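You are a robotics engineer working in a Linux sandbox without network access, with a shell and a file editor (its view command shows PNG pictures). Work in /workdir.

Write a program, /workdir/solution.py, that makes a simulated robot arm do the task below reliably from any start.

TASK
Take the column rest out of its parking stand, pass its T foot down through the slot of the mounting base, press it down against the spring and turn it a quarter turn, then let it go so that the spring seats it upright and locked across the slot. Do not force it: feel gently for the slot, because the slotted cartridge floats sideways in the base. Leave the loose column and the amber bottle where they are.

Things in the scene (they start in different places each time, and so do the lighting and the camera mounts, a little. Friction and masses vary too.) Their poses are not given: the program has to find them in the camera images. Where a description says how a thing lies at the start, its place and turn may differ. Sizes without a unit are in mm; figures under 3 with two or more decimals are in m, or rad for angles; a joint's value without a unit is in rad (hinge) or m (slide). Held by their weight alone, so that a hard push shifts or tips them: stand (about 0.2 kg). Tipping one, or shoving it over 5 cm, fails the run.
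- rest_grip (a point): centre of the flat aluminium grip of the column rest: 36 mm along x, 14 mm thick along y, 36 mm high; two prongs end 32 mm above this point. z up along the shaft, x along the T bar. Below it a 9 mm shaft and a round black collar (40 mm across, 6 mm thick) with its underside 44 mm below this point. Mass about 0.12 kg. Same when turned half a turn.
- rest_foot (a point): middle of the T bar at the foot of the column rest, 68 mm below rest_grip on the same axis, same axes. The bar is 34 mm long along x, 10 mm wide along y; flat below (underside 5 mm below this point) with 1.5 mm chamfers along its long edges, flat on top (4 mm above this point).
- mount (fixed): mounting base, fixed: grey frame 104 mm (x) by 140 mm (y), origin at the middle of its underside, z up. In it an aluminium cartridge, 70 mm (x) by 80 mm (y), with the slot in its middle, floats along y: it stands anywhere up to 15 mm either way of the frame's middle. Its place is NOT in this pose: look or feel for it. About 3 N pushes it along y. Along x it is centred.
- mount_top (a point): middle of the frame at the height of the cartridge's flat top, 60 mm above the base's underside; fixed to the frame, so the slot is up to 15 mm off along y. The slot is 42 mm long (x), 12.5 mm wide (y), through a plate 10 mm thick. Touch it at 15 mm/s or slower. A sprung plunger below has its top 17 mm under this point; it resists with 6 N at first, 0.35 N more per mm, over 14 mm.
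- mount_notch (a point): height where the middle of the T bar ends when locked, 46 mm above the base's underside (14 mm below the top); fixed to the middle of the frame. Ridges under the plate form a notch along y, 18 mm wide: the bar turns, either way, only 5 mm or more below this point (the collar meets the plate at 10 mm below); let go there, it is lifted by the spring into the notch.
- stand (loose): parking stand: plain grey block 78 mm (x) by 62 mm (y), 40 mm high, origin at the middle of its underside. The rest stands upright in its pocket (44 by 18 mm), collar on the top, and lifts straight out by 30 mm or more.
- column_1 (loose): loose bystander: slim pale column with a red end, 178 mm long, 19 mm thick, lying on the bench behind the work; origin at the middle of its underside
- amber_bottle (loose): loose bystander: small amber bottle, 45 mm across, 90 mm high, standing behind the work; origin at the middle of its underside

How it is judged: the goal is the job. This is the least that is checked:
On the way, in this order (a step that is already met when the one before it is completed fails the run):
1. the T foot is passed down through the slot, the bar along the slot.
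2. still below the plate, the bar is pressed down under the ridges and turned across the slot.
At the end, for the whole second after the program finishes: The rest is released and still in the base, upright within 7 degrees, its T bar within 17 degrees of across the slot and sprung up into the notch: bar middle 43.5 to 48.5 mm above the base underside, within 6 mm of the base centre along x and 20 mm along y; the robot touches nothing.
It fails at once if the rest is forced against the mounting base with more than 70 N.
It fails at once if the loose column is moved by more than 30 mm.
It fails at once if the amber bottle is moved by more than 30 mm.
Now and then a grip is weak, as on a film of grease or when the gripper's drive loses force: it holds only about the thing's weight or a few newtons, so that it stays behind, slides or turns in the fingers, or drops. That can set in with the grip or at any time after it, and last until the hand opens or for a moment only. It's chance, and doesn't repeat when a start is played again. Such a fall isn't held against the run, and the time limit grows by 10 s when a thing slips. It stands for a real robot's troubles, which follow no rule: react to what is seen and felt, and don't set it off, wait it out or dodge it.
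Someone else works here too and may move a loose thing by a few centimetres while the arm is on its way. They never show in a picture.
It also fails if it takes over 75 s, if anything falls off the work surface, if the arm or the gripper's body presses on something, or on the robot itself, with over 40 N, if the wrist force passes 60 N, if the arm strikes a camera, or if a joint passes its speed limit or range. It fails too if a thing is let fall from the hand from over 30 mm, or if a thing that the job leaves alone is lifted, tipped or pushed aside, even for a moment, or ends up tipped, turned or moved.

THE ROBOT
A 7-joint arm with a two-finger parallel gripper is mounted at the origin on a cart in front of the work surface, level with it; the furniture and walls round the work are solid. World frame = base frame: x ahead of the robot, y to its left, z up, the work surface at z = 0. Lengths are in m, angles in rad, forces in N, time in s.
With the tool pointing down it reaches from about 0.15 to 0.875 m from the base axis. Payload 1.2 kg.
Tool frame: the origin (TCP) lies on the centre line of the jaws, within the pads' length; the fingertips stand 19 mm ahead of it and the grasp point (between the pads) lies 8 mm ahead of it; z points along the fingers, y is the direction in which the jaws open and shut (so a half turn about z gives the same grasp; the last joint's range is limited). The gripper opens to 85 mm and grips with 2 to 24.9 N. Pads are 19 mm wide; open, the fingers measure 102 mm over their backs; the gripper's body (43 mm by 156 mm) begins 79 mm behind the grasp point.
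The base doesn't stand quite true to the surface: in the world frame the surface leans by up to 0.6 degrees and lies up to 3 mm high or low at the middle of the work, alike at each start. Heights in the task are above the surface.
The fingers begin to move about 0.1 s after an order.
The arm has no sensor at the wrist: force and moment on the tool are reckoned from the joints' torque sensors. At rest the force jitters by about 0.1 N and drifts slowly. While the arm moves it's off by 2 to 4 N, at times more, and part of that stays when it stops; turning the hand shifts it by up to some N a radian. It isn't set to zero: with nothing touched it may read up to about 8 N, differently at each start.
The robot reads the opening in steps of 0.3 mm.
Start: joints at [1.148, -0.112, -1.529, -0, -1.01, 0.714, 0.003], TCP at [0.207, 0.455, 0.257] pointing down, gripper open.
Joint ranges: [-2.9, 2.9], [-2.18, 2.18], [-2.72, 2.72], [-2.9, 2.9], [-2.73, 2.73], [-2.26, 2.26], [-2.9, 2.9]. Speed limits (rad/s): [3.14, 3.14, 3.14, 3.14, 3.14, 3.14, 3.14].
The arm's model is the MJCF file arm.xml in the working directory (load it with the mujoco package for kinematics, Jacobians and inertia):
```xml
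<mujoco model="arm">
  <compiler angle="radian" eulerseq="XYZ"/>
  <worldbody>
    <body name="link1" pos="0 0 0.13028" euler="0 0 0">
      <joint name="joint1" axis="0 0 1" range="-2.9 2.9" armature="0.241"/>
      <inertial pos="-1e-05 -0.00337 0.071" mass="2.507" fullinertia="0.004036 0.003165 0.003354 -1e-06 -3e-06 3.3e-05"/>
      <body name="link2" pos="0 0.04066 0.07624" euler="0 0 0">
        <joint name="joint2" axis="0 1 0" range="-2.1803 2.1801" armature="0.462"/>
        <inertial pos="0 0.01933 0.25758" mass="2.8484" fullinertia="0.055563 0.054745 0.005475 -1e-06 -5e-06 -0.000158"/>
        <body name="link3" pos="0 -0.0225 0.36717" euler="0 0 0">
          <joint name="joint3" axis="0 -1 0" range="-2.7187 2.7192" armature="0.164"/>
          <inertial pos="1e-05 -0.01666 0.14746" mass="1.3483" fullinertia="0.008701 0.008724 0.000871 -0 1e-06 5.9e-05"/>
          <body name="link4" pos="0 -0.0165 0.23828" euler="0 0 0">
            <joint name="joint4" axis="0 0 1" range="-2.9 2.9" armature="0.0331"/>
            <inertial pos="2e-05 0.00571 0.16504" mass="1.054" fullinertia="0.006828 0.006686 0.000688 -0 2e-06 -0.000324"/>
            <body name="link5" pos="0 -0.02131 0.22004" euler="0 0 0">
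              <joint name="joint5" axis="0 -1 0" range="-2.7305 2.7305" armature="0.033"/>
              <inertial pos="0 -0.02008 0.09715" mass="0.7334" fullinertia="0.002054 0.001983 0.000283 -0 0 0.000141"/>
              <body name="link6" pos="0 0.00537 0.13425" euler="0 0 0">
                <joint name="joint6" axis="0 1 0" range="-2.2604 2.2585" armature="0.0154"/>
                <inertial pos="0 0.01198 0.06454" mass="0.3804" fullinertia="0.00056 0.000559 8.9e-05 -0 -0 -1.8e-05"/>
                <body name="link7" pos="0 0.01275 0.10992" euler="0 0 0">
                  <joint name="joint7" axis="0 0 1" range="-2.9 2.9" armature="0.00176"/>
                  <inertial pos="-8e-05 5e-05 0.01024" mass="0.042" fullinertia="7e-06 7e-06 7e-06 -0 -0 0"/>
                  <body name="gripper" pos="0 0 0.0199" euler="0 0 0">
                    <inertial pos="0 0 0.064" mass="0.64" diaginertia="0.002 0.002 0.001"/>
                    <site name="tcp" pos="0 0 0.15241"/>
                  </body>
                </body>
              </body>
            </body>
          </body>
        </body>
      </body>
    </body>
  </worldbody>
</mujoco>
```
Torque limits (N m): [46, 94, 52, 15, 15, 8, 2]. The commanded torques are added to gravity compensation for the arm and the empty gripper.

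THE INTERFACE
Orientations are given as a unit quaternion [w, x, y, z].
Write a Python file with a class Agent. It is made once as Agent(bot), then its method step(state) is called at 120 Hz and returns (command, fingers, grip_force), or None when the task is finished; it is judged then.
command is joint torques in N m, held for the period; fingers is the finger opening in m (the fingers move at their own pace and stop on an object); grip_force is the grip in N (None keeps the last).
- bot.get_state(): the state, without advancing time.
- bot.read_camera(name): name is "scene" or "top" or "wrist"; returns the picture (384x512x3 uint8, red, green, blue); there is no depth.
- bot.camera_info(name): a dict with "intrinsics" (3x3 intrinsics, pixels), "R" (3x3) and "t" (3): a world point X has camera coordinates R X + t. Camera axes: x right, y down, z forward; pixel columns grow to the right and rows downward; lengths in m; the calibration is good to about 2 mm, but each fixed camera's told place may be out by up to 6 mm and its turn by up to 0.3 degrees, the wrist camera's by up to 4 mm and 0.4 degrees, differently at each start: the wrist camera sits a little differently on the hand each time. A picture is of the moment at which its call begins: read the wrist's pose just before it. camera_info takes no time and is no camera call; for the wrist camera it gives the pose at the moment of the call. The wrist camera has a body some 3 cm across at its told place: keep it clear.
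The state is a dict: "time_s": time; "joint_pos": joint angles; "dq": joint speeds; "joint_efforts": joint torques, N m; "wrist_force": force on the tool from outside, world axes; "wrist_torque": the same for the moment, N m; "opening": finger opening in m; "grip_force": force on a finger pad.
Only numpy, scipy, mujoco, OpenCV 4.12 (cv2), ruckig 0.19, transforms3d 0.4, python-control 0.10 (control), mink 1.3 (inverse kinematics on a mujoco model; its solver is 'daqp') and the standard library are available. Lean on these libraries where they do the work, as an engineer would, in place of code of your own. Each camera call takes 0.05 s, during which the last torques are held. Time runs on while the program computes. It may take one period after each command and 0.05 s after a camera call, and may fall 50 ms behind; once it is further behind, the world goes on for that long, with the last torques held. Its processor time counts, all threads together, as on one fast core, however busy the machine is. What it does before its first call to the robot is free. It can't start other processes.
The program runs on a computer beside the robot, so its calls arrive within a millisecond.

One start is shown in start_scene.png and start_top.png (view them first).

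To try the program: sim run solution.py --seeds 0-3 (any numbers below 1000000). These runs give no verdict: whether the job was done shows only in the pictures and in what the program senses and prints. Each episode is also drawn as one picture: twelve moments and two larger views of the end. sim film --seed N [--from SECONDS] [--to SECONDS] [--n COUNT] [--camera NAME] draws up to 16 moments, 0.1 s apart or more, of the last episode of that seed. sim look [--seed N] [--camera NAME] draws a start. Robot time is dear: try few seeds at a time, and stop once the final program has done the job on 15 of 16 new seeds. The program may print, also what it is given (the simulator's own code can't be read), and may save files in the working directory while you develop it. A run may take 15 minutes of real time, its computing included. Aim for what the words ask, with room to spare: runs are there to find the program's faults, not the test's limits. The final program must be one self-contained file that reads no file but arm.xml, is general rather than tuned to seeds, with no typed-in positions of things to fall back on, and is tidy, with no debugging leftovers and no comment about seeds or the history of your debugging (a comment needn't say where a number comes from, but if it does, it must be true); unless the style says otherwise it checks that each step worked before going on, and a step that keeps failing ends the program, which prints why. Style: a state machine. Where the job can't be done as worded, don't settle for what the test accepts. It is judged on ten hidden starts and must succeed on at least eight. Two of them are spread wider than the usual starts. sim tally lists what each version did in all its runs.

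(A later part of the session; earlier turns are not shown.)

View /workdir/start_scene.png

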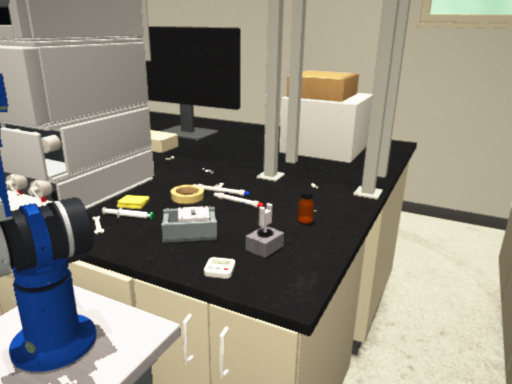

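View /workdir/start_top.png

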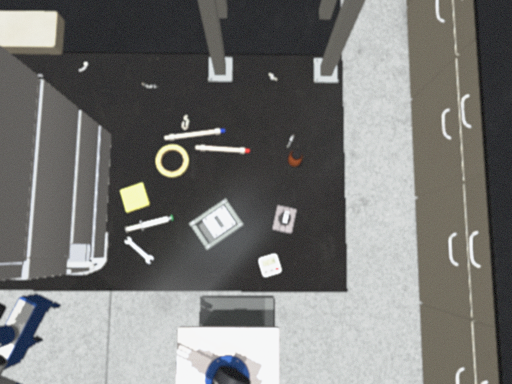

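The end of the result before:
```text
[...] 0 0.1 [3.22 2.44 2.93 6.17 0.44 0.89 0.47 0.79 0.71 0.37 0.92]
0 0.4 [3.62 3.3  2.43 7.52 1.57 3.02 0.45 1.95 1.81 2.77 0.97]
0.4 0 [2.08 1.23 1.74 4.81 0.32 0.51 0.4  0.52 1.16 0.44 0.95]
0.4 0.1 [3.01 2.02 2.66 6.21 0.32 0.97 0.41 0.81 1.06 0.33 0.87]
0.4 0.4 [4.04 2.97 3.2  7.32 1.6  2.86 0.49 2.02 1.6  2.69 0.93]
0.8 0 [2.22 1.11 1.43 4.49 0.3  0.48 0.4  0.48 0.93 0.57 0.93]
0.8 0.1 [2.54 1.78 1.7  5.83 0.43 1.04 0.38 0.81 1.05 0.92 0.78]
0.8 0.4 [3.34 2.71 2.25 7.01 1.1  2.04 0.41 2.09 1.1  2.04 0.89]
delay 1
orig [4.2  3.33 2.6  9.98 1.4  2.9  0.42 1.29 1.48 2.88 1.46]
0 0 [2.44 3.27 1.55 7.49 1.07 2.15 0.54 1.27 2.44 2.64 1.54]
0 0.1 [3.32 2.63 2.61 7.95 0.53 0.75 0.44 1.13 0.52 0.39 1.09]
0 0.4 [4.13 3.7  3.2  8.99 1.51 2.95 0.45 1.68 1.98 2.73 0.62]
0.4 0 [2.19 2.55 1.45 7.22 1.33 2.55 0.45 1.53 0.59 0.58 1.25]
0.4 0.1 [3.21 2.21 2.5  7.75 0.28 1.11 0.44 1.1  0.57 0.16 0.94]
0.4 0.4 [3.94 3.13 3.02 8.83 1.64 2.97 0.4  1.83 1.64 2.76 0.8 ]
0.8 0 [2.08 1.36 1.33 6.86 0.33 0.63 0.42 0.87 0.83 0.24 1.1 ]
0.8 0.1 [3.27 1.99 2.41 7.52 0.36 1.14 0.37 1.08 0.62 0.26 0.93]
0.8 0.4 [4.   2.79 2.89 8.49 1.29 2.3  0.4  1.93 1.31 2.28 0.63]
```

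```bash
cd /workdir; cat > dev/part1.py <<'E'
"""Move the column rest from its stand into the quarter-turn lock of the mounting base.

Three layers: wire models fitted to the edges in camera pictures, an arm that tracks tool poses,
and a state machine (Agent). Whatever takes time is a generator that yields once per control
period, so that the arm stays under control while pictures are worked on. Poses are 4x4 matrices.
"""
from collections import Counter, deque, namedtuple
from itertools import product

import cv2
import mink
import mujoco
import numpy as np
import ruckig
from scipy.spatial.transform import Rotation

cv2.setNumThreads(1)

DT = 1 / 120
MM = 1e-3
DEG = np.pi / 180
AXES = np.eye(3)

# Heights along the rest's axis, from the centre of its grip.
FOOT_UNDERSIDE = -73 * MM
COLLAR_UNDERSIDE = -44 * MM
# Heights above the work surface.
PLATE_TOP = 60 * MM
STAND_TOP = 40 * MM
# Heights of the grip's centre above the top of the plate.
FOOT_ON_PLATE = 73 * MM
FOOT_ON_PLUNGER = 56 * MM
LOCKED = 54 * MM
COLLAR_ON_PLATE = 44 * MM


# ---------------------------------------------------------------- poses

def pose(position=(0, 0, 0), rotation_vector=(0, 0, 0)):
    result = np.eye(4)
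    result[:3, :3] = cv2.Rodrigues(np.array(rotation_vector, float))[0]
    result[:3, 3] = position
    return result


def shift(x=0.0, y=0.0, z=0.0):
    return pose((x, y, z))


def spin(angle):
    return pose(rotation_vector=(0, 0, angle))


def pitch(angle):
    return pose(rotation_vector=(0, angle, 0))


def relative(frame, other):
    """`other` as seen from `frame`."""
    return np.linalg.solve(frame, other)


def transform(frame, points):
    return points @ frame[:3, :3].T + frame[:3, 3]


def heading(frame):
    """Turn about z of a frame whose y axis is about level."""
    return np.arctan2(-frame[0, 1], frame[1, 1])


def lean(frame):
    return np.arccos(np.clip(frame[2, 2], -1, 1))


def upright(frame):
    return pose(frame[:3, 3], (0, 0, heading(frame)))


def distance(frame, other):
    return np.linalg.norm(frame[:3, 3] - other[:3, 3])


def wrap(angle, period=2 * np.pi):
    return (angle + period / 2) % period - period / 2


DOWN = pitch(np.pi)  # turns an upright frame into a tool frame that points down


# ---------------------------------------------------------------- wire models

PALE, DARK = 1, -1


class Model:
    """Sample points on the edges of a thing, and the boxes that can hide them.

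    A sample holds: point, tangent, the normals of the two faces that meet there, and whether the
    part is paler or darker than what lies round it. Sizes are given in mm.
    """

    def __init__(self):
        self.samples = np.zeros((0, 13))
        self.boxes = []

    def _add(self, point, tangent, face, other_face, tone):
        self.samples = np.vstack([self.samples, np.r_[point * MM, tangent, face, other_face, tone]])

    def box(self, centre, size, tone=PALE, spacing=4):
        """A box or, with no height, the outline of a level rectangle."""
        centre, half = np.array(centre, float), np.array(size) / 2
        flat = size[2] == 0
        if not flat:
            self.boxes.append((centre * MM, half * MM))
        for (along, a, b), side_a, side_b in product([(0, 1, 2), (1, 0, 2), (2, 0, 1)], (1, -1), (1, -1)):
            if flat and side_b < 0:
                continue
            count = round(size[along] / spacing)
            middle = centre + half * (side_a * AXES[a] + side_b * AXES[b])
            for k in range(count):
                point = middle + AXES[along] * size[along] * ((k + 0.5) / count - 0.5)
                self._add(point, AXES[along], side_b * AXES[b], side_a * AXES[a], tone)
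        return self

    def circle(self, centre, radius, tone, count, face=1):
        """The rim of a level disc that faces up (1) or down (-1)."""
        for angle in np.arange(count) * 2 * np.pi / count:
            out = np.array([np.cos(angle), np.sin(angle), 0])
            self._add(centre + radius * out, np.cross(AXES[2], out), face * AXES[2], out, tone)
        return self


def rest_model():
    model = Model().box((0, 0, 0), (36, 14, 36))
    for x in (-14, 14):
        model.box((x, 0, 25), (8, 14, 14))
    seams = np.isclose(model.samples[:, 2], 18 * MM) & (np.abs(model.samples[:, 0]) > 10.5 * MM)
    model.samples = model.samples[~seams]
    return model.circle((0, 0, -38), 20, DARK, 60)


def cartridge_model():
    model = Model().box((0, 0, 0), (70, 80, 0)).box((0, 0, 0), (42, 12.5, 0), DARK, spacing=2.5)
    for x, y in product((-29, 29), (-30, 30)):
        model.circle((x, y, 0), 3, DARK, 8)
    return model


REST = rest_model()
PARKED_REST = rest_model().box((0, 0, -64), (78, 62, 40))
CARTRIDGE = cartridge_model()
FRAME = Model().box((0, 0, 0), (96, 134, 0), spacing=6)


def hidden(points, eye, boxes):
    """Which points lie behind one of the axis-aligned boxes, seen from `eye`."""
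    result = np.zeros(len(points), bool)
    rays = eye - points + 1e-12
    for centre, half in boxes:
        low, high = ((centre + side * (half - 0.1 * MM) - points) / rays for side in (-1, 1))
        entry, leave = np.minimum(low, high).max(1), np.maximum(low, high).min(1)
        result |= (entry < leave) & (leave > 0)
    return result


# ---------------------------------------------------------------- pictures

Edges = namedtuple("Edges", "points pixels normals signed")
Match = namedtuple("Match", "score pose")


class View:
    """A picture and where it was taken from: `carrier` (the tool, or the world) times `eye`."""

    def __init__(self, picture, intrinsics, carrier, eye, opening=None):
        self.grey = cv2.cvtColor(picture, cv2.COLOR_RGB2GRAY).astype(np.float32)
        self.intrinsics, self.carrier, self.eye = intrinsics, carrier, eye
        self.usable = np.zeros(self.grey.shape, bool)
        self.usable[3:-3, 3:-3] = True
        self.pads = []
        if opening is not None:
            blue_fingers = (picture[..., 2] > 1.5 * picture[..., 0].astype(np.float32) + 12).astype(np.uint8)
            self.usable &= cv2.dilate(cv2.medianBlur(blue_fingers, 3), np.ones((5, 5), np.uint8)) == 0
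            self.pads = [(np.array([0, side * (opening / 2 + 4 * MM), 4 * MM]), np.array([11, 4.5, 17]) * MM)
                         for side in (-1, 1)]

    @property
    def camera(self):
        return self.carrier @ self.eye

    def project(self, frame, points):
        image = transform(relative(self.camera, frame), points) @ self.intrinsics.T
        return image[..., :2] / image[..., 2:]

    def point_at(self, pixel, height):
        camera = self.camera
        ray = camera[:3, :3] @ np.linalg.solve(self.intrinsics, [*pixel, 1])
        return camera[:3, 3] + ray * (height - camera[2, 3]) / ray[2]

    def edges(self, model, frame, clipped=True):
        """The model's visible edge points. A signed normal points to the darker side."""
        points, tangents, face, other_face, tone = np.split(model.samples, [3, 6, 9, 12], axis=1)
        eye = relative(frame, self.camera)[:3, 3]
        facing, other_facing = (((eye - points) * normal).sum(1) > 0 for normal in (face, other_face))
        visible = (facing | other_facing) & ~hidden(points, eye, model.boxes)
        pixels = self.project(frame, points)
        along = self.project(frame, points + MM * tangents) - pixels
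        normals = along[:, ::-1] * (1, -1) / (np.linalg.norm(along, axis=1, keepdims=True) + 1e-9)
        outward = self.project(frame, points + MM * np.where(facing[:, None], other_face, face)) - pixels
        normals *= np.sign((normals * outward).sum(1, keepdims=True)) * tone
        crease = facing & other_facing & (tone[:, 0] == PALE) & bool(model.boxes)
        if clipped:
            columns, rows = np.clip(pixels.round().astype(int), 0, np.array(self.grey.shape[::-1]) - 1).T
            in_tool = transform(relative(self.carrier, frame), points)
            visible &= self.usable[rows, columns] & ~hidden(in_tool, self.eye[:3, 3], self.pads)
        return Edges(points[visible], pixels[visible], normals[visible], ~crease[visible])

    def edge_offsets(self, edges, reach):
        """Pixels along each normal to the best edge within `reach`, and that edge's contrast."""
        steps = np.arange(-reach - 1.5, reach + 1.6, 0.5)
        profile = 0
        for aside in (-1, 0, 1):
            start = edges.pixels + aside * edges.normals[:, ::-1] * (1, -1)
            grid = start[:, None] + steps[:, None] * edges.normals[:, None]
            profile = profile + cv2.remap(self.grey, grid.astype(np.float32), None, cv2.INTER_LINEAR) / 3
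        fall = (profile[:, :-4] - profile[:, 4:]) / 2
        fall = np.where(edges.signed[:, None], fall, np.abs(fall))
        before, here, after, steps = fall[:, :-2], fall[:, 1:-1], fall[:, 2:], steps[3:-3]
        peaks = np.where((here >= before) & (here > after) & (here > 2.5), here, 0)
        best = (np.sqrt(peaks) * np.exp(-(steps / reach) ** 2)).argmax(1)
        before, here, after, contrast = (a[np.arange(len(best)), best] for a in (before, here, after, peaks))
        vertex = 0.25 * (after - before) / np.maximum(2 * here - before - after, 1e-3)
        return steps[best] + np.clip(vertex, -0.25, 0.25), contrast


def search(view, model, guesses, radius, count=1):
    """Slide the model, posed as in each guess, over the picture by up to `radius`, keeping its height.

    Returns up to `count` matches in different places, best first.
    """
    bins = 16
    centre = view.project(guesses[0], np.zeros(3))
    scale = view.intrinsics[0, 0] / relative(view.camera, guesses[0])[2, 3]
    reach = int(radius * scale) + 1
    margin = int(1.5 * scale * np.linalg.norm(model.samples[:, :3], axis=1).max())
    size, span = 2 * (reach + margin) + 1, 2 * reach + 1
    patch = cv2.getRectSubPix(view.grey, (size, size), tuple(map(float, centre)))
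    fall_x, fall_y = (cv2.Sobel(patch, cv2.CV_32F, dx, 1 - dx, scale=-1 / 8) for dx in (1, 0))
    contrast = cv2.magnitude(fall_x, fall_y) + 1e-6
    strength = contrast ** 2 / (contrast ** 2 + 6.0 ** 2)
    responses = []
    for k in range(bins):
        angle = 2 * np.pi * k / bins
        agreement = np.maximum(cv2.addWeighted(fall_x, np.cos(angle), fall_y, np.sin(angle), 0), 0) / contrast
        responses.append(cv2.pow(agreement, 6) * strength)
        yield BUSY
    best, which = np.zeros((span, span), np.float32), np.zeros((span, span), int)
    for index, guess in enumerate(guesses):
        edges = view.edges(model, guess, clipped=False)
        corners = np.clip((edges.pixels - view.project(guess, np.zeros(3))).round().astype(int) + margin, 0, 2 * margin)
        directions = (np.arctan2(edges.normals[:, 1], edges.normals[:, 0]) * bins / (2 * np.pi)).round().astype(int)
        total = np.zeros_like(best)
        for (u, v), k, signed in zip(corners, directions, edges.signed):
            total += responses[k % bins][v:v + span, u:u + span]
            if not signed:
                total += responses[(k + bins // 2) % bins][v:v + span, u:u + span]
        total /= max(len(corners), 1)
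        which[total > best] = index
        best = np.maximum(best, total)
        yield BUSY
    matches = []
    for _ in range(count):
        _, score, _, (u, v) = cv2.minMaxLoc(best)
        found = guesses[which[v, u]].copy()
        found[:3, 3] = view.point_at(centre + (u - reach, v - reach), found[2, 3])
        matches.append(Match(score, found))
        cv2.circle(best, (u, v), int(30 * MM * scale), 0, -1)
    return matches


def fit(views, model, guess, freedom, calibrate=False):
    """Refine a pose on the edges of the views; the score is the share of edge points that agree.

    `freedom` is how far the guess may be off along and about its own axes. With `calibrate`, the
    place of the camera on the hand, which the views share, is refined too.
    """
    prior = 1 / np.r_[freedom, [3 * MM] * 3, [0.3 * DEG] * 3][:12 if calibrate else 6] ** 2
    moved, frame = np.zeros(len(prior)), guess
    for reach in (5, 5, 4, 3, 3, 2, 2, 2):
        hessian, gradient, agreeing = np.diag(prior), -prior * moved, []
        for view in views:
            edges = view.edges(model, frame)
            if len(edges.points) < 10:
                return Match(0.0, guess)
            offsets, contrast = view.edge_offsets(edges, reach)
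            in_camera = relative(view.camera, frame)
            points = transform(in_camera, edges.points)
            depth = points[:, 2:]
            slope = np.c_[edges.normals, -(edges.normals * points[:, :2] / depth).sum(1)] * view.intrinsics[0, 0] / depth
            own_slope = slope @ in_camera[:3, :3]
            jacobian = np.c_[own_slope, np.cross(edges.points, own_slope), -slope, -np.cross(points, slope)]
            jacobian = jacobian[:, :len(prior)]
            weights = contrast / (contrast + 8) / (1 + (offsets / (0.4 * reach)) ** 2) ** 2
            hessian += jacobian.T @ (weights[:, None] * jacobian)
            gradient += jacobian.T @ (weights * offsets)
            agreeing.extend((contrast > 0) & (np.abs(offsets) < 1.2))
            yield BUSY
        step = np.linalg.solve(hessian, gradient)
        moved += step
        frame = frame @ pose(step[:3], step[3:6])
        if calibrate:
            views[0].eye[:] = views[0].eye @ pose(step[6:9], step[9:])
    return Match(np.mean(agreeing), frame)


def turns(frame, limit, step):
    """The frame turned about the vertical in steps, up to `limit` either way."""
    place = pose(frame[:3, 3])
    return [place @ spin(angle) @ relative(place, frame) for angle in np.arange(-limit, limit + step / 2, step)]


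def best_of(matches):
    return max(matches, key=lambda match: match.score)

E
sed -i 's/^AXES = np.eye(3)/AXES = np.eye(3)\nBUSY = "busy"  # yielded between pieces of a computation, which goes on at once if the period has time left/' dev/part1.py
cat > dev/tools.py <<'E'
import numpy as np,cv2,time
def run(g):
    t=time.process_time();mx=0
    while True:
        t1=time.process_time()
        try: next(g)
        except StopIteration as e: run.t=(round(time.process_time()-t,3),round(mx,4)); return e.value
        mx=max(mx,time.process_time()-t1)
def overlay(v,items,half=80,S=3,img=None):
    c=v.project(items[0][1],np.zeros(3)).round(); g=v.grey.astype(np.uint8)
    im=cv2.getRectSubPix(cv2.cvtColor(g,cv2.COLOR_GRAY2BGR),(2*half+1,)*2,tuple(map(float,c))); im=cv2.resize(im,None,fx=S,fy=S,interpolation=cv2.INTER_CUBIC)
    for m,f in items:
        e=v.edges(m,f)
        for p,s in zip(e.pixels,e.signed): cv2.circle(im,tuple(map(int,((p-c+half+.5)*S-.5).round())),1,(0,0,255) if s else (0,200,0),-1)
    return im
def grid(I,n,fn='m.png'):
    I=[cv2.resize(i,I[0].shape[1::-1]) for i in I];I+=[I[0]*0]*(-len(I)%n); cv2.imwrite(fn,np.vstack([np.hstack(I[k:k+n]) for k in range(0,len(I),n)]))
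E
cat > dev/v1.py <<'E'
from part1 import *; from tools import *; import pickle
np.set_printoptions(precision=4,suppress=True,linewidth=150)
_,P=pickle.load(open('data/p1.pkl','rb'))
def cam(i): T=np.eye(4);T[:3,:3]=i['R'];T[:3,3]=i['t'];return np.linalg.inv(T)
def tool(p): T=np.eye(4);T[:3,:3]=p['R'];T[:3,3]=p['p'];return T
sh=lambda m:(round(float(m.score),2),m.pose[:3,3].round(4).tolist(),round(float(heading(m.pose))/DEG,1))
for f in ['start_top.png']+[f'pics/look_{k}.png' for k in range(6,0,-1)]:
    v=View(cv2.imread(f)[...,::-1].copy(),P[0]['info']['intrinsics'],np.eye(4),cam(P[0]['info']))
    ms=run(search(v,FRAME,turns(shift(.5,0,.06),90*DEG,5*DEG),.45,3));print(f,[sh(m) for m in ms],run.t)
    cs=[run(search(v,CARTRIDGE,turns(m.pose,4*DEG,2*DEG),.02))[0] for m in ms];print('  cart',[sh(c) for c in cs])
    ss=run(search(v,PARKED_REST,turns(shift(.5,0,.084),90*DEG,7.5*DEG),.45,5));print('  st',[sh(m) for m in ss],run.t)
    ss=[run(search(v,PARKED_REST,turns(m.pose,90*DEG,5*DEG),.02))[0] for m in ss];print('  st',[sh(m) for m in ss],run.t)
eye=relative(tool(P[1]),cam(P[1]['info']));e0=eye.copy()
V=[None]+[View(p['img'],p['info']['intrinsics'],tool(p),eye,p['st']['opening']) for p in P[1:]]
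m=run(search(V[2],CARTRIDGE,turns(cs[0].pose,6*DEG,2*DEG),.03))[0];print(sh(m),run.t)
fr=[.01,.01,.003,.01,.01,.1]
for ks in ([2,3],[2,4],[2,3,5],[1,2,3,4,5]):
    eye[:]=e0;c=run(fit([V[k] for k in ks],CARTRIDGE,m.pose,fr,True));print(ks,sh(c),run.t,(eye-e0)[:3,3],cv2.Rodrigues(relative(e0,eye)[:3,:3])[0].T/DEG,c.pose[:3,2])
for k in range(1,6):print(sh(run(fit([V[k]],CARTRIDGE,c.pose,fr))))
I=[overlay(V[k],[(CARTRIDGE,c.pose)]) for k in (2,3,4)]
for k in (6,7,8):
    s=run(search(V[k],PARKED_REST,turns(best_of(ss).pose,30*DEG,5*DEG),.07,2));print([sh(x) for x in s],run.t)
    s=run(fit([V[k]],PARKED_REST,s[0].pose,fr));print(sh(s),sh(run(fit([V[k]],REST,s.pose,fr))))
s=run(fit(V[6:9],PARKED_REST,s.pose,fr));print(sh(s))
I+=[overlay(V[k],[(PARKED_REST,s.pose)],60,4) for k in (6,7,8)]
grid(I,3)
E
python dev/v1.py
```

View /workdir/m.png

```text
start_top.png [(0.81, [0.4728, 0.0437, 0.06], 35.0), (0.51, [0.5304, 0.2951, 0.06], -75.0), (0.49, [0.4909, 0.0125, 0.06], 30.0)] (0.098, 0.0065)
  cart [(0.61, [0.4789, 0.0343, 0.06], 33.0), (0.29, [0.5525, 0.3049, 0.06], -73.0), (0.6, [0.4789, 0.0343, 0.06], 32.0)]
  st [(0.57, [0.4847, -0.1678, 0.084], -15.0), (0.48, [0.9653, 0.0305, 0.084], -82.5), (0.41, [0.9569, -0.3123, 0.084], 90.0), (0.39, [0.4465, 0.0703, 0.084], 30.0), (0.36, [0.494, 0.0062, 0.084], 30.0)] (0.212, 0.0105)
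  st [(0.61, [0.4877, -0.1709, 0.084], -15.0), (0.48, [0.9822, 0.0303, 0.084], -92.5), (0.42, [0.9804, -0.3196, 0.084], 85.0), (0.31, [0.4403, 0.0613, 0.084], -55.0), (0.38, [0.4909, 0.0031, 0.084], 35.0)] (0.046, 0.0013)
pics/look_6.png [(0.9, [0.4564, -0.0088, 0.06], -0.0), (0.57, [0.4558, -0.0398, 0.06], -0.0), (0.5, [0.2245, 0.1568, 0.06], -5.0)] (0.072, 0.0023)
  cart [(0.6, [0.4563, -0.0119, 0.06], -0.0), (0.38, [0.4431, -0.0582, 0.06], -4.0), (0.19, [0.2358, 0.1357, 0.06], -5.0)]
  st [(0.55, [0.5036, -0.3064, 0.084], 15.0), (0.45, [0.9518, 0.021, 0.084], -82.5), (0.45, [0.4656, -0.0453, 0.084], 0.0), (0.42, [0.9368, -0.3114, 0.084], -90.0), (0.41, [0.4384, -0.0388, 0.084], -82.5)] (0.211, 0.0091)
  st [(0.54, [0.5034, -0.3186, 0.084], 15.0), (0.49, [0.9753, 0.0208, 0.084], -92.5), (0.46, [0.4473, -0.0481, 0.084], -5.0), (0.42, [0.9602, -0.322, 0.084], -100.0), (0.47, [0.4504, -0.0481, 0.084], 2.5)] (0.048, 0.0015)
pics/look_5.png [(0.91, [0.4353, 0.0161, 0.06], -0.0), (0.53, [0.4565, -0.0026, 0.06], 85.0), (0.52, [0.4346, -0.021, 0.06], -5.0)] (0.071, 0.0024)
  cart [(0.62, [0.4382, 0.0068, 0.06], -2.0), (0.37, [0.444, -0.0118, 0.06], 87.0), (0.37, [0.4381, 0.0006, 0.06], -1.0)]
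  st [(0.5, [0.3532, -0.2548, 0.084], -37.5), (0.5, [0.9285, 0.0307, 0.084], -82.5), (0.41, [0.927, -0.2982, 0.084], -90.0), (0.36, [0.7441, 0.16, 0.084], -82.5), (0.36, [0.3605, 0.421, 0.084], -7.5)] (0.208, 0.0091)
  st [(0.6, [0.3501, -0.2637, 0.084], -42.5), (0.5, [0.9486, 0.0306, 0.084], -92.5), (0.45, [0.9503, -0.3088, 0.084], -90.0), (0.3, [0.7539, 0.1663, 0.084], -82.5), (0.35, [0.3402, 0.4411, 0.084], 12.5)] (0.045, 0.0013)
pics/look_4.png [(0.79, [0.4652, -0.0337, 0.06], -10.0), (0.51, [0.4745, 0.2971, 0.06], -70.0), (0.5, [0.4584, -0.0677, 0.06], -10.0)] (0.071, 0.0023)
  cart [(0.56, [0.4619, -0.043, 0.06], -12.0), (0.21, [0.465, 0.2846, 0.06], -72.0), (0.41, [0.4743, -0.0463, 0.06], -12.0)]
  st [(0.6, [0.4444, -0.2063, 0.084], 52.5), (0.48, [0.9188, 0.0467, 0.084], -82.5), (0.41, [0.9204, -0.2916, 0.084], -82.5), (0.36, [0.4439, -0.0693, 0.084], -15.0), (0.36, [0.3285, 0.4407, 0.084], 0.0)] (0.217, 0.01)
  st [(0.61, [0.4443, -0.2093, 0.084], 47.5), (0.49, [0.9388, 0.0466, 0.084], -87.5), (0.44, [0.9437, -0.3021, 0.084], -92.5), (0.45, [0.4469, -0.0724, 0.084], -15.0), (0.33, [0.3083, 0.4578, 0.084], 20.0)] (0.049, 0.0015)
pics/look_3.png [(0.88, [0.5037, 0.0311, 0.06], 15.0), (0.53, [0.5124, -0.0032, 0.06], 15.0), (0.51, [0.5113, 0.2762, 0.06], -75.0)] (0.075, 0.0024)
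  cart [(0.57, [0.5066, 0.0217, 0.06], 17.0), (0.57, [0.5066, 0.0186, 0.06], 19.0), (0.3, [0.5332, 0.2766, 0.06], -73.0)]
  st [(0.49, [0.5044, -0.2634, 0.084], 30.0), (0.49, [0.9451, 0.0242, 0.084], -82.5), (0.41, [0.9402, -0.3116, 0.084], -90.0), (0.38, [0.5123, -0.0001, 0.084], -75.0), (0.37, [0.3435, -0.1428, 0.084], -67.5)] (0.221, 0.0102)
  st [(0.53, [0.4981, -0.2693, 0.084], 25.0), (0.49, [0.9619, 0.0241, 0.084], -87.5), (0.42, [0.9635, -0.3254, 0.084], -95.0), (0.38, [0.5123, -0.0001, 0.084], -75.0), (0.34, [0.332, -0.1275, 0.084], -72.5)] (0.042, 0.0013)
pics/look_2.png [(0.82, [0.5539, 0.0338, 0.06], -10.0), (0.51, [0.547, 0.0026, 0.06], -10.0), (0.51, [0.5083, 0.2792, 0.06], -70.0)] (0.071, 0.0023)
  cart [(0.59, [0.5538, 0.0276, 0.06], -10.0), (0.51, [0.5537, 0.0245, 0.06], -10.0), (0.31, [0.5301, 0.2827, 0.06], -72.0)]
  st [(0.51, [0.9419, 0.0338, 0.084], -82.5), (0.49, [0.6095, -0.2921, 0.084], 0.0), (0.4, [0.9403, -0.2988, 0.084], 90.0), (0.39, [0.5553, -0.0067, 0.084], -7.5), (0.38, [0.3466, -0.1399, 0.084], -67.5)] (0.206, 0.0092)
  st [(0.49, [0.962, 0.0337, 0.084], -87.5), (0.6, [0.6125, -0.3015, 0.084], -0.0), (0.45, [0.9637, -0.3125, 0.084], 90.0), (0.39, [0.5553, -0.0067, 0.084], -7.5), (0.38, [0.332, -0.1245, 0.084], -62.5)] (0.05, 0.0016)
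pics/look_1.png [(0.8, [0.4066, 0.1179, 0.06], 35.0), (0.51, [0.4244, 0.0902, 0.06], 35.0), (0.5, [0.5179, 0.298, 0.06], -70.0)] (0.077, 0.0026)
  cart [(0.66, [0.4126, 0.1117, 0.06], 37.0), (0.67, [0.4126, 0.1117, 0.06], 37.0), (0.22, [0.54, 0.3077, 0.06], -72.0)]
  st [(0.57, [0.5396, -0.1908, 0.084], 0.0), (0.49, [0.9622, 0.0433, 0.084], -82.5), (0.42, [0.9571, -0.2994, 0.084], -90.0), (0.4, [0.4141, 0.1097, 0.084], -52.5), (0.38, [0.3498, -0.1279, 0.084], -67.5)] (0.219, 0.0101)
  st [(0.64, [0.5395, -0.1939, 0.084], -5.0), (0.48, [0.979, 0.0432, 0.084], -92.5), (0.41, [0.9806, -0.3068, 0.084], -100.0), (0.38, [0.4112, 0.1127, 0.084], -52.5), (0.43, [0.3382, -0.1126, 0.084], -67.5)] (0.046, 0.0014)
(0.68, [0.4139, 0.1053, 0.06], 37.0) (0.02, 0.0022)
[2, 3] (0.99, [0.4157, 0.1042, 0.0585], 37.3) (0.013, 0.0012) [-0.002  -0.002  -0.0015] [[0.0129 0.0742 0.0022]] [0.    0.002 1.   ]
[2, 4] (0.96, [0.4158, 0.1042, 0.0585], 37.3) (0.013, 0.001) [-0.0018 -0.0019 -0.0016] [[0.1227 0.1    0.0109]] [-0.0024 -0.0008  1.    ]
[2, 3, 5] (0.99, [0.4157, 0.1042, 0.0586], 37.3) (0.019, 0.0011) [-0.0022 -0.002  -0.0014] [[-0.0404  0.0799  0.0061]] [0.0005 0.0005 1.    ]
[1, 2, 3, 4, 5] (0.98, [0.4158, 0.1042, 0.0586], 37.2) (0.03, 0.001) [-0.0021 -0.0019 -0.0014] [[-0.0075  0.1061  0.0127]] [-0.0011  0.      1.    ]
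(0.99, [0.4158, 0.1043, 0.059], 37.2)
(0.98, [0.4157, 0.1042, 0.0585], 37.3)
(0.99, [0.4157, 0.1042, 0.0583], 37.2)
(0.95, [0.4159, 0.1043, 0.0584], 37.3)
(0.98, [0.416, 0.1041, 0.0593], 37.2)
[(0.71, [0.5442, -0.201, 0.084], -5.0), (0.24, [0.5127, -0.1976, 0.084], -5.0)] (0.069, 0.004)
(0.8, [0.5434, -0.2011, 0.0832], -5.3) (0.88, [0.5431, -0.2008, 0.0829], -6.2)
[(0.66, [0.545, -0.2009, 0.084], -5.0), (0.18, [0.5245, -0.2275, 0.084], -0.0)] (0.083, 0.0046)
(0.76, [0.5445, -0.2014, 0.0853], -3.7) (0.78, [0.544, -0.2009, 0.0851], -4.8)
[(0.67, [0.5442, -0.2005, 0.084], -5.0), (0.22, [0.5103, -0.198, 0.084], -5.0)] (0.069, 0.0045)
(0.81, [0.5437, -0.2011, 0.0835], -4.7) (0.81, [0.543, -0.2007, 0.0827], -5.4)
(0.77, [0.5443, -0.2014, 0.0852], -4.3)
```

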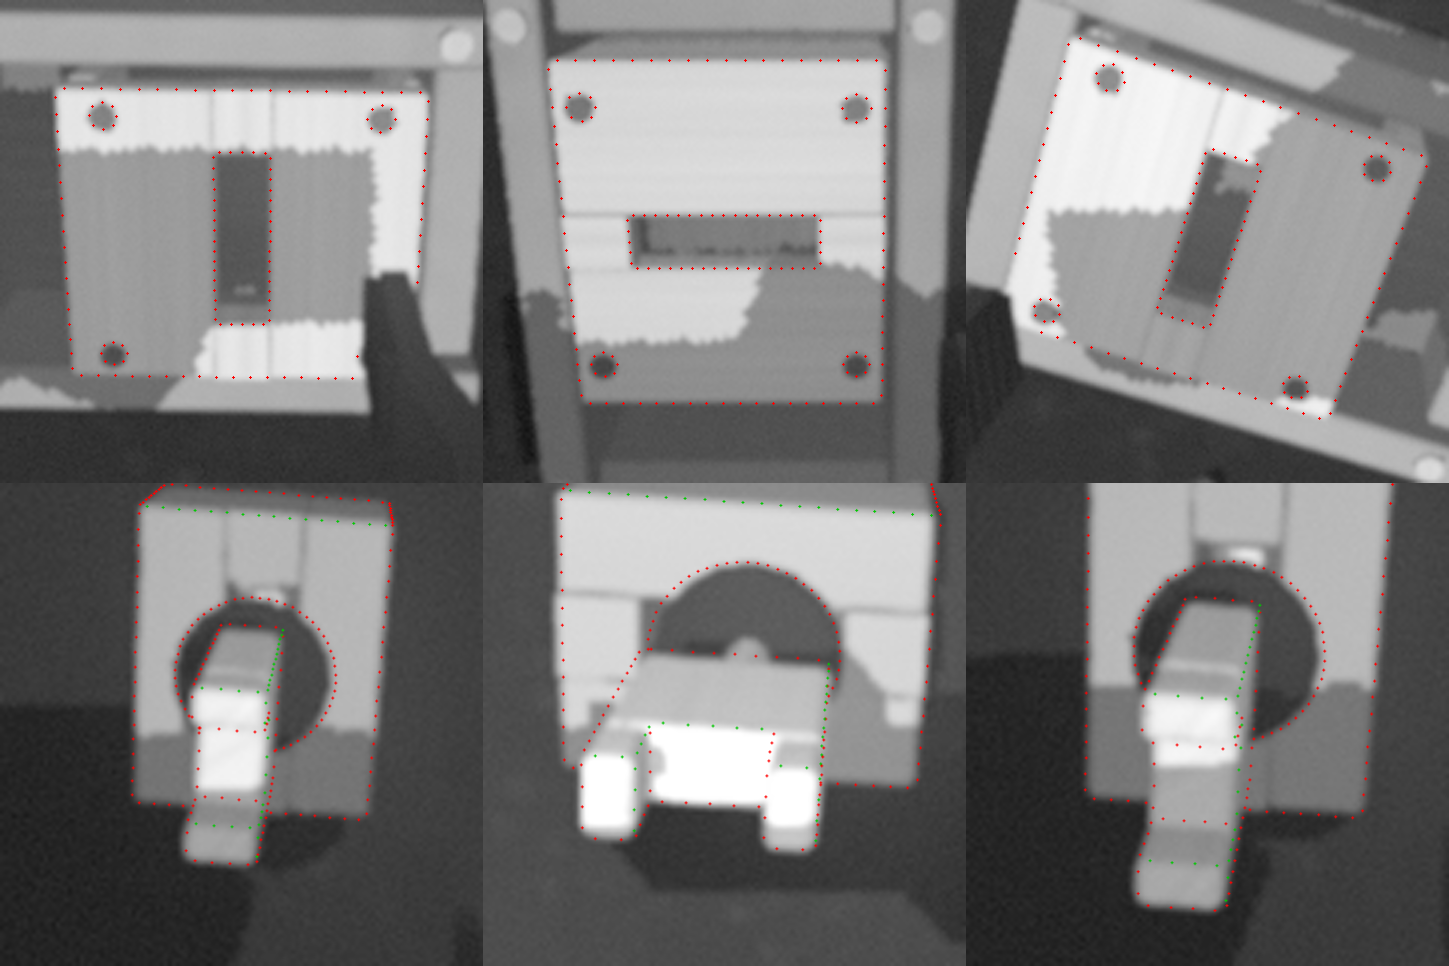

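```bash
cd /workdir; sed -i 's/^from collections import/import time\nfrom collections import/' dev/part1.py
cat > dev/part2.py <<'E'

# ---------------------------------------------------------------- arm

class Arm:
    """Tracks a jerk-limited tool path (position, yaw, pitch, roll) with joint PID and feed-forward."""

    STIFFNESS = np.array([350, 1200, 800, 60, 90, 35, 6])
    DAMPING = np.array([13, 32, 18, 1.8, 1.8, 0.7, 0.04])
    DRY_FRICTION = np.array([0.8, 2.1, 2.1, 0.15, 0.24, 0.15, 0.03])
    VISCOUS_FRICTION = np.array([1.1, 1.0, 0.8, 0.7, 0.7, 0.6, 0.22])
    INTEGRAL_RATE = 3.0
    INTEGRAL_LIMIT = np.array([4, 20, 16, 2, 3, 1.5, 0.3])
    TORQUE_LIMIT = np.array([25, 45, 30, 8, 8, 4, 0.9])
    JOINT_SPEED = 2.3

    def __init__(self):
        self.model = mujoco.MjModel.from_xml_path("arm.xml")
        self.data = mujoco.MjData(self.model)
        self.reference = mink.Configuration(self.model)
        self.tool_task = mink.FrameTask("tcp", "site", position_cost=1.0, orientation_cost=0.3)
        self.posture_task = mink.PostureTask(self.model, cost=np.array([0, 1, 1, 2, 1, 1, 0]) * 2e-3, gain=0.3)
        self.limits = [mink.ConfigurationLimit(self.model, min_distance_from_limits=0.08)]
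        self.planner = ruckig.Ruckig(6, DT)
        self.path, self.path_step = ruckig.InputParameter(6), ruckig.OutputParameter(6)
        self.path.synchronization = ruckig.Synchronization.Phase
        self.path.max_velocity = [0.1] * 6
        self.path.max_acceleration = [0.7] * 3 + [3.5, 2, 2]
        self.path.max_jerk = [4] * 3 + [20, 10, 10]
        self.reference_speed, self.integral = np.zeros(7), np.zeros(7)
        self.forces = deque(maxlen=8)
        self.state = None
        self.arrived = True

    def sense(self, state):
        previous, self.state = self.state, state
        self.data.qpos[:] = state["joint_pos"]
        mujoco.mj_forward(self.model, self.data)
        self.tool = pose(self.data.site_xpos[0])
        self.tool[:3, :3] = self.data.site_xmat[0].reshape(3, 3)
        self.forces.append(state["wrist_force"])
        self.force = np.mean(self.forces, axis=0)
        if previous is None:
            previous = state
            self.reference.update(state["joint_pos"])
            self.posture_task.set_target(state["joint_pos"])
            self.path.current_position = self.path.target_position = self.coordinates(self.tool)
        self.link_speed = (state["joint_pos"] - previous["joint_pos"]) / max(state["time_s"] - previous["time_s"], DT)

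    @staticmethod
    def coordinates(tool):
        """Path coordinates of a tool pose, with the yaw on the branch that the last joint reaches."""
        angles = Rotation.from_matrix((tool @ DOWN)[:3, :3]).as_euler("ZYX")
        angles[0] = bearing(tool) + wrap(angles[0] - bearing(tool))
        return np.r_[tool[:3, 3], angles]

    @staticmethod
    def tool_at(coordinates):
        return pose(coordinates[:3], Rotation.from_euler("ZYX", coordinates[3:]).as_rotvec())

    @property
    def lag(self):
        """The wanted tool pose as seen from the real one."""
        return relative(self.tool, self.tool_at(self.path.current_position))

    def move(self, tool, speed=0.3, turn_rate=1.4, until=None):
        """Go straight to a tool pose. Returns False if `until` came true and stopped the move."""
        self.path.target_position = self.coordinates(tool)
        self.path.max_velocity = [speed] * 3 + [turn_rate, turn_rate / 2, turn_rate / 2]
        self.arrived = False
        while not self.arrived:
            yield
            if until and until():
                yield from self.brake()
                return False
        return True

    def brake(self):
        self.path.control_interface = ruckig.ControlInterface.Velocity
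        self.arrived = False
        while not self.arrived:
            yield
        self.path.target_position = self.path.current_position
        self.path.control_interface = ruckig.ControlInterface.Position

    def wait(self, seconds, until=None):
        end = self.state["time_s"] + seconds
        while self.state["time_s"] < end and not (until and until()):
            yield

    def settle(self):
        """Wait, not for long, until the joints are still."""
        speeds = deque([1.0], maxlen=10)

        def still():
            speeds.append(np.abs(self.link_speed).max())
            return max(speeds) < 0.015

        yield from self.wait(0.8, still)

    def torque(self):
        self.arrived = self.planner.update(self.path, self.path_step) == ruckig.Result.Finished
        self.path_step.pass_to_input(self.path)
        if self.arrived:
            self.path.current_velocity = self.path.current_acceleration = [0] * 6
        self.tool_task.set_target(mink.SE3.from_matrix(self.tool_at(self.path.current_position)))
        error = self.reference.q - self.state["joint_pos"]
        speed = mink.solve_ik(self.reference, [self.tool_task, self.posture_task], DT, "daqp", 1e-9, limits=self.limits)
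        speed /= max(1, np.abs(speed).max() / self.JOINT_SPEED)
        self.reference.integrate_inplace(speed, DT)
        inertial = np.zeros(7)
        mujoco.mj_mulM(self.model, self.data, inertial, np.clip((speed - self.reference_speed) / DT, -8, 8))
        self.reference_speed = speed
        self.integral = np.clip(self.integral + self.INTEGRAL_RATE * self.STIFFNESS * error * DT,
                                -self.INTEGRAL_LIMIT, self.INTEGRAL_LIMIT)
        # The gears have play: damping both the motor's and the link's speed keeps the link from rattling in it.
        damping = self.DAMPING * (2 * speed - self.state["dq"] - self.link_speed)
        friction = self.DRY_FRICTION * np.tanh(speed / 0.005) + self.VISCOUS_FRICTION * speed
        return np.clip(inertial + friction + self.STIFFNESS * error + self.integral + damping,
                       -self.TORQUE_LIMIT, self.TORQUE_LIMIT)

E
python - <<'E'
s=open('dev/part1.py').read()
s=s.replace('def lean(frame):','''def bearing(frame):
    """Direction in which a frame lies from the robot's base."""
    return np.arctan2(frame[1, 3], frame[0, 3])


def lean(frame):''').replace('''DOWN = pitch''','''def facing(frame, direction):
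    """The frame or its half-turned twin, whichever is headed nearer to `direction`."""
    return frame @ spin(np.pi) if abs(wrap(heading(frame) - direction)) > np.pi / 2 else frame


DOWN = pitch''').replace('facing, other_facing = (','seen, other_seen = (').replace('(facing | other_facing)','(seen | other_seen)').replace('facing[:, None]','seen[:, None]').replace('facing & other_facing','seen & other_seen')
open('dev/part1.py','w').write(s)
E
cat > dev/part3.py <<'E'

# ---------------------------------------------------------------- the job

REACH = 0.85
GRIP_FORCE = 24.9
GRIP_THICKNESS = 14 * MM
WIDE_OPEN, HALF_OPEN = 85 * MM, 55 * MM
ON_SURFACE = np.r_[10 * MM, 10 * MM, 3 * MM, 0.5 * DEG, 0.5 * DEG, 5 * DEG]
IN_FINGERS = np.r_[4 * MM, 1 * MM, 4 * MM, 0.3 * DEG, 4 * DEG, 0.3 * DEG]
IN_SLOT = np.r_[4 * MM, 4 * MM, 4 * MM, 3 * DEG, 3 * DEG, 5 * DEG]


class Failure(Exception):
    """The job cannot go on."""


class Agent:
    def __init__(self, bot):
        self.bot = bot
        self.arm = Arm()
        self.fingers = WIDE_OPEN
        self.wrist_eye = None
        self.machine = self.run()

    def step(self, state):
        deadline = time.process_time() + 0.4 * DT
        self.arm.sense(state)
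        for signal in self.machine:
            if signal != BUSY or time.process_time() > deadline:
                return self.arm.torque(), self.fingers, GRIP_FORCE
        return None

    def report(self, text):
        print(f"{self.arm.state['time_s']:5.1f} s  {text}")

    def look(self, name="wrist"):
        yield from self.arm.settle()
        info = self.bot.camera_info(name)
        tool, opening = self.arm.tool, self.arm.state["opening"]
        picture = self.bot.read_camera(name)
        self.arm.sense(self.bot.get_state())
        camera = np.linalg.inv(np.vstack([np.c_[info["R"], info["t"]], [0, 0, 0, 1]]))
        if name != "wrist":
            return View(picture, info["intrinsics"], np.eye(4), camera)
        if self.wrist_eye is None:
            self.wrist_eye = relative(tool, camera)
        return View(picture, info["intrinsics"], tool, self.wrist_eye, opening)

    def run(self):
        arm=self.arm
        v = yield from self.look("top")
        m, = yield from search(v, FRAME, turns(shift(.5,0,.06),90*DEG,5*DEG), .45)
        c, = yield from search(v, CARTRIDGE, turns(m.pose,4*DEG,2*DEG), .02)
        ss = yield from search(v, PARKED_REST, turns(shift(.5,0,.084),90*DEG,7.5*DEG), .45, 5)
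        s = [x for x in ss if x.pose[0,3]<.85][0].pose
        slot = facing(c.pose, bearing(c.pose))
        b = bearing(arm.tool)
        yield from arm.move(spin(b) @ shift(.3,0,.25) @ DOWN)
        side = -np.sign(wrap(heading(slot)-bearing(slot)))
        yield from arm.move(slot @ shift(z=.15) @ DOWN)
        V=[(yield from self.look())]
        for a in (side*np.pi/2,0):
            yield from arm.move(slot @ spin(a) @ shift(-.015,0,.055) @ DOWN)
            V.append((yield from self.look()))
        c, = yield from search(V[-1], CARTRIDGE, turns(slot,6*DEG,2*DEG), .03)
        c = yield from fit(V, CARTRIDGE, c.pose, ON_SURFACE, True)
        slot = self.slot = upright(c.pose)
        s = facing(s, bearing(s))
        yield from arm.move(shift(z=.05) @ arm.tool)
        yield from arm.move(s @ shift(z=.09) @ DOWN)
        v = yield from self.look()
        s, = yield from search(v, PARKED_REST, turns(s,30*DEG,5*DEG), .07)
        s = yield from fit([v], PARKED_REST, s.pose, ON_SURFACE)
        r = yield from fit([v], REST, s.pose, ON_SURFACE)
        r = upright(r.pose); r[2,3]=s.pose[2,3]
        self.fingers = HALF_OPEN
        yield from arm.move(r @ shift(z=.06) @ DOWN)
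        yield from arm.move(r @ DOWN, .1)
        v = yield from self.look()
        yield from fit([v], PARKED_REST, s.pose, ON_SURFACE)
        yield from fit([v], REST, r, ON_SURFACE)
        self.fingers = 0
        yield from arm.wait(.8)
        v = yield from self.look()
        x = yield from fit([v], REST, arm.tool @ DOWN, IN_FINGERS)
        yield from arm.move(r @ shift(z=.09) @ DOWN, .1)
        v = yield from self.look()
        x = yield from fit([v], REST, arm.tool @ DOWN, IN_FINGERS)
        yield from arm.move(slot @ shift(z=.114) @ DOWN)
        yield from arm.move(slot @ shift(z=.081) @ DOWN, .08)
        v = yield from self.look()
        x = yield from fit([v], REST, arm.tool @ DOWN, IN_FINGERS)
        yield from fit([v], CARTRIDGE, slot, ON_SURFACE)
        f0=arm.force[2]
        yield from arm.move(slot @ shift(z=.040) @ DOWN, .012, until=lambda: arm.force[2]-f0>17)
        print('bottom',relative(slot,arm.tool)[:3,3])
        t=slot @ shift(z=relative(slot,arm.tool)[2,3]+.002)
        yield from arm.move(t @ DOWN, .012)
        v = yield from self.look()
        x = yield from fit([v], REST, arm.tool @ DOWN, IN_FINGERS)
        t = t @ spin(side*np.pi/2)
        yield from arm.move(t @ DOWN, .012, .9)
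        yield from arm.move(t @ shift(z=.007) @ DOWN, .012)
        v = yield from self.look()
        x = yield from fit([v], REST, arm.tool @ DOWN, IN_FINGERS)
        self.fingers = HALF_OPEN
        yield from arm.wait(.7)
        v = yield from self.look()
        x = yield from fit([v], REST, x.pose, IN_SLOT)
        yield from arm.move(t @ shift(z=.08) @ DOWN, .1)
        v2 = yield from self.look()
        yield from fit([v2], REST, x.pose, IN_SLOT)
        yield from fit([v,v2], REST, x.pose, IN_SLOT)
E
cat > dev/rec.py <<'E'

# ---- development recorder
import pickle as _pk
np.set_printoptions(precision=4,suppress=True,linewidth=160)
_F=[];_fit=fit;_A=Agent;_me=[]
def _d(T): return np.round(np.r_[T[:3,3]/MM,Rotation.from_matrix(T[:3,:3]).as_euler('ZYX')/DEG],1).tolist()
def fit(views,model,guess,freedom,calibrate=False):
    r=yield from _fit(views,model,guess,freedom,calibrate)
    a=_me[0];n=[k for k,v in globals().items() if v is model][0]
    sl=getattr(a,'slot',None)
    _F.append(dict(t=a.arm.state['time_s'],model=n,views=[v.__dict__ for v in views],pose=r.pose,guess=guess,score=r.score,txt=f"{n} {r.score:.2f} w{_d(r.pose)} hand{_d(relative(views[-1].carrier@DOWN,r.pose))} slot{_d(relative(sl,r.pose)) if sl is not None else ''}"))
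    return r
class _B:
    def __init__(s,b): s.b=b;s.pics=[]
    def __getattr__(s,k): return getattr(s.b,k)
    def read_camera(s,n):
        i=s.b.camera_info(n);a=_me[0];p=s.b.read_camera(n);s.pics.append(dict(n=n,info=i,img=p,t=a.arm.state['time_s'],tool=a.arm.tool,opening=a.arm.state['opening']));return p
class Agent(_A):
    def __init__(s,bot):
        _F.clear();_me[:]=[s];s.log=[];super().__init__(_B(bot))
    def hook(s,st,r): return r
    def step(s,st):
        r=None
        try:
            r=super().step(st)
            if r is not None:
                r=s.hook(st,r);s.log.append(dict(st,tau=r[0],fing=r[1],p=s.arm.tool[:3,3],x=np.array(s.arm.path.current_position),qr=s.arm.reference.q))
        finally:
            if r is None or (st['time_s']>74 and not hasattr(s,'_sv')):
                s._sv=1;fn=f"data/r{int(abs(s.bot.pics[0]['info']['t'][0])*1e8)%100000}.pkl";print(fn)
                _pk.dump(dict(log=s.log,pics=s.bot.pics,fits=_F,eye=s.wrist_eye,slot=getattr(s,'slot',None)),open(fn,'wb'))
        return r
E
cat > dev/show.py <<'E'
import sys,pickle;sys.path.insert(0,'.');import solution as S;from solution import *;from tools import *;from plot import plot
D=pickle.load(open(sys.argv[1],'rb'));a,b=(map(float,sys.argv[2:4]) if len(sys.argv)>2 else (0,99))
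L=[l for l in D['log'] if a<=l['time_s']<=b];G=lambda k:np.array([l[k] for l in L]);t=G('time_s')
plot(t,[('z',np.c_[G('p')[:,2],G('x')[:,2]]),('perr',(G('p')[:]-np.vstack([G('x')[:1],G('x')[:-1]])[:,:3])*1e3),('F',G('wrist_force')),('Mz,tau7',np.c_[G('wrist_torque')[:,2],G('tau')[:,6]]),('q7err',(G('joint_pos')-np.vstack([G('qr')[:1],G('qr')[:-1]]))[:,6]),('dq',G('dq')),('open',np.minimum(G('opening'),.04)),('grip',G('grip_force'))],'m2.png',H=130)
I=[]
for f in D['fits']:
    if a<=f['t']<=b:
        print(round(f['t'],1),f['txt']);v=View.__new__(View);v.__dict__=f['views'][-1];im=overlay(v,[(getattr(S,f['model']),f['pose'])],90,2);cv2.putText(im,f"{f['t']:.1f} {f['score']:.2f}",(5,15),0,.5,(0,255,255));I.append(im)
grid(I,4 if len(I)<17 else 6)
E
cat > b.sh <<'E'
cat dev/part1.py dev/part2.py dev/part3.py > solution.py; cat solution.py dev/rec.py > dev/rec_run.py
E
sh b.sh; sim run dev/rec_run.py --seeds 2; python dev/show.py $(ls -t data/r*|head -1)
```

View /workdir/m.png

View /workdir/m2.png

```text
seed 2: stopped at 0.02 s: joint 6 passed its speed limit (0.02 s)
  peaks (forces smoothed over 0.04 s; joint_speed as a share of its limit): {'wrist_N': 3.99, 'joint_speed': 1.11}
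1 run
ls: cannot access 'data/r*': No such file or directory
Traceback (most recent call last):
  File "/workdir/dev/show.py", line 2, in <module>
    D=pickle.load(open(sys.argv[1],'rb'));a,b=(map(float,sys.argv[2:4]) if len(sys.argv)>2 else (0,99))
                       ~~~~~~~~^^^
IndexError: list index out of range
```

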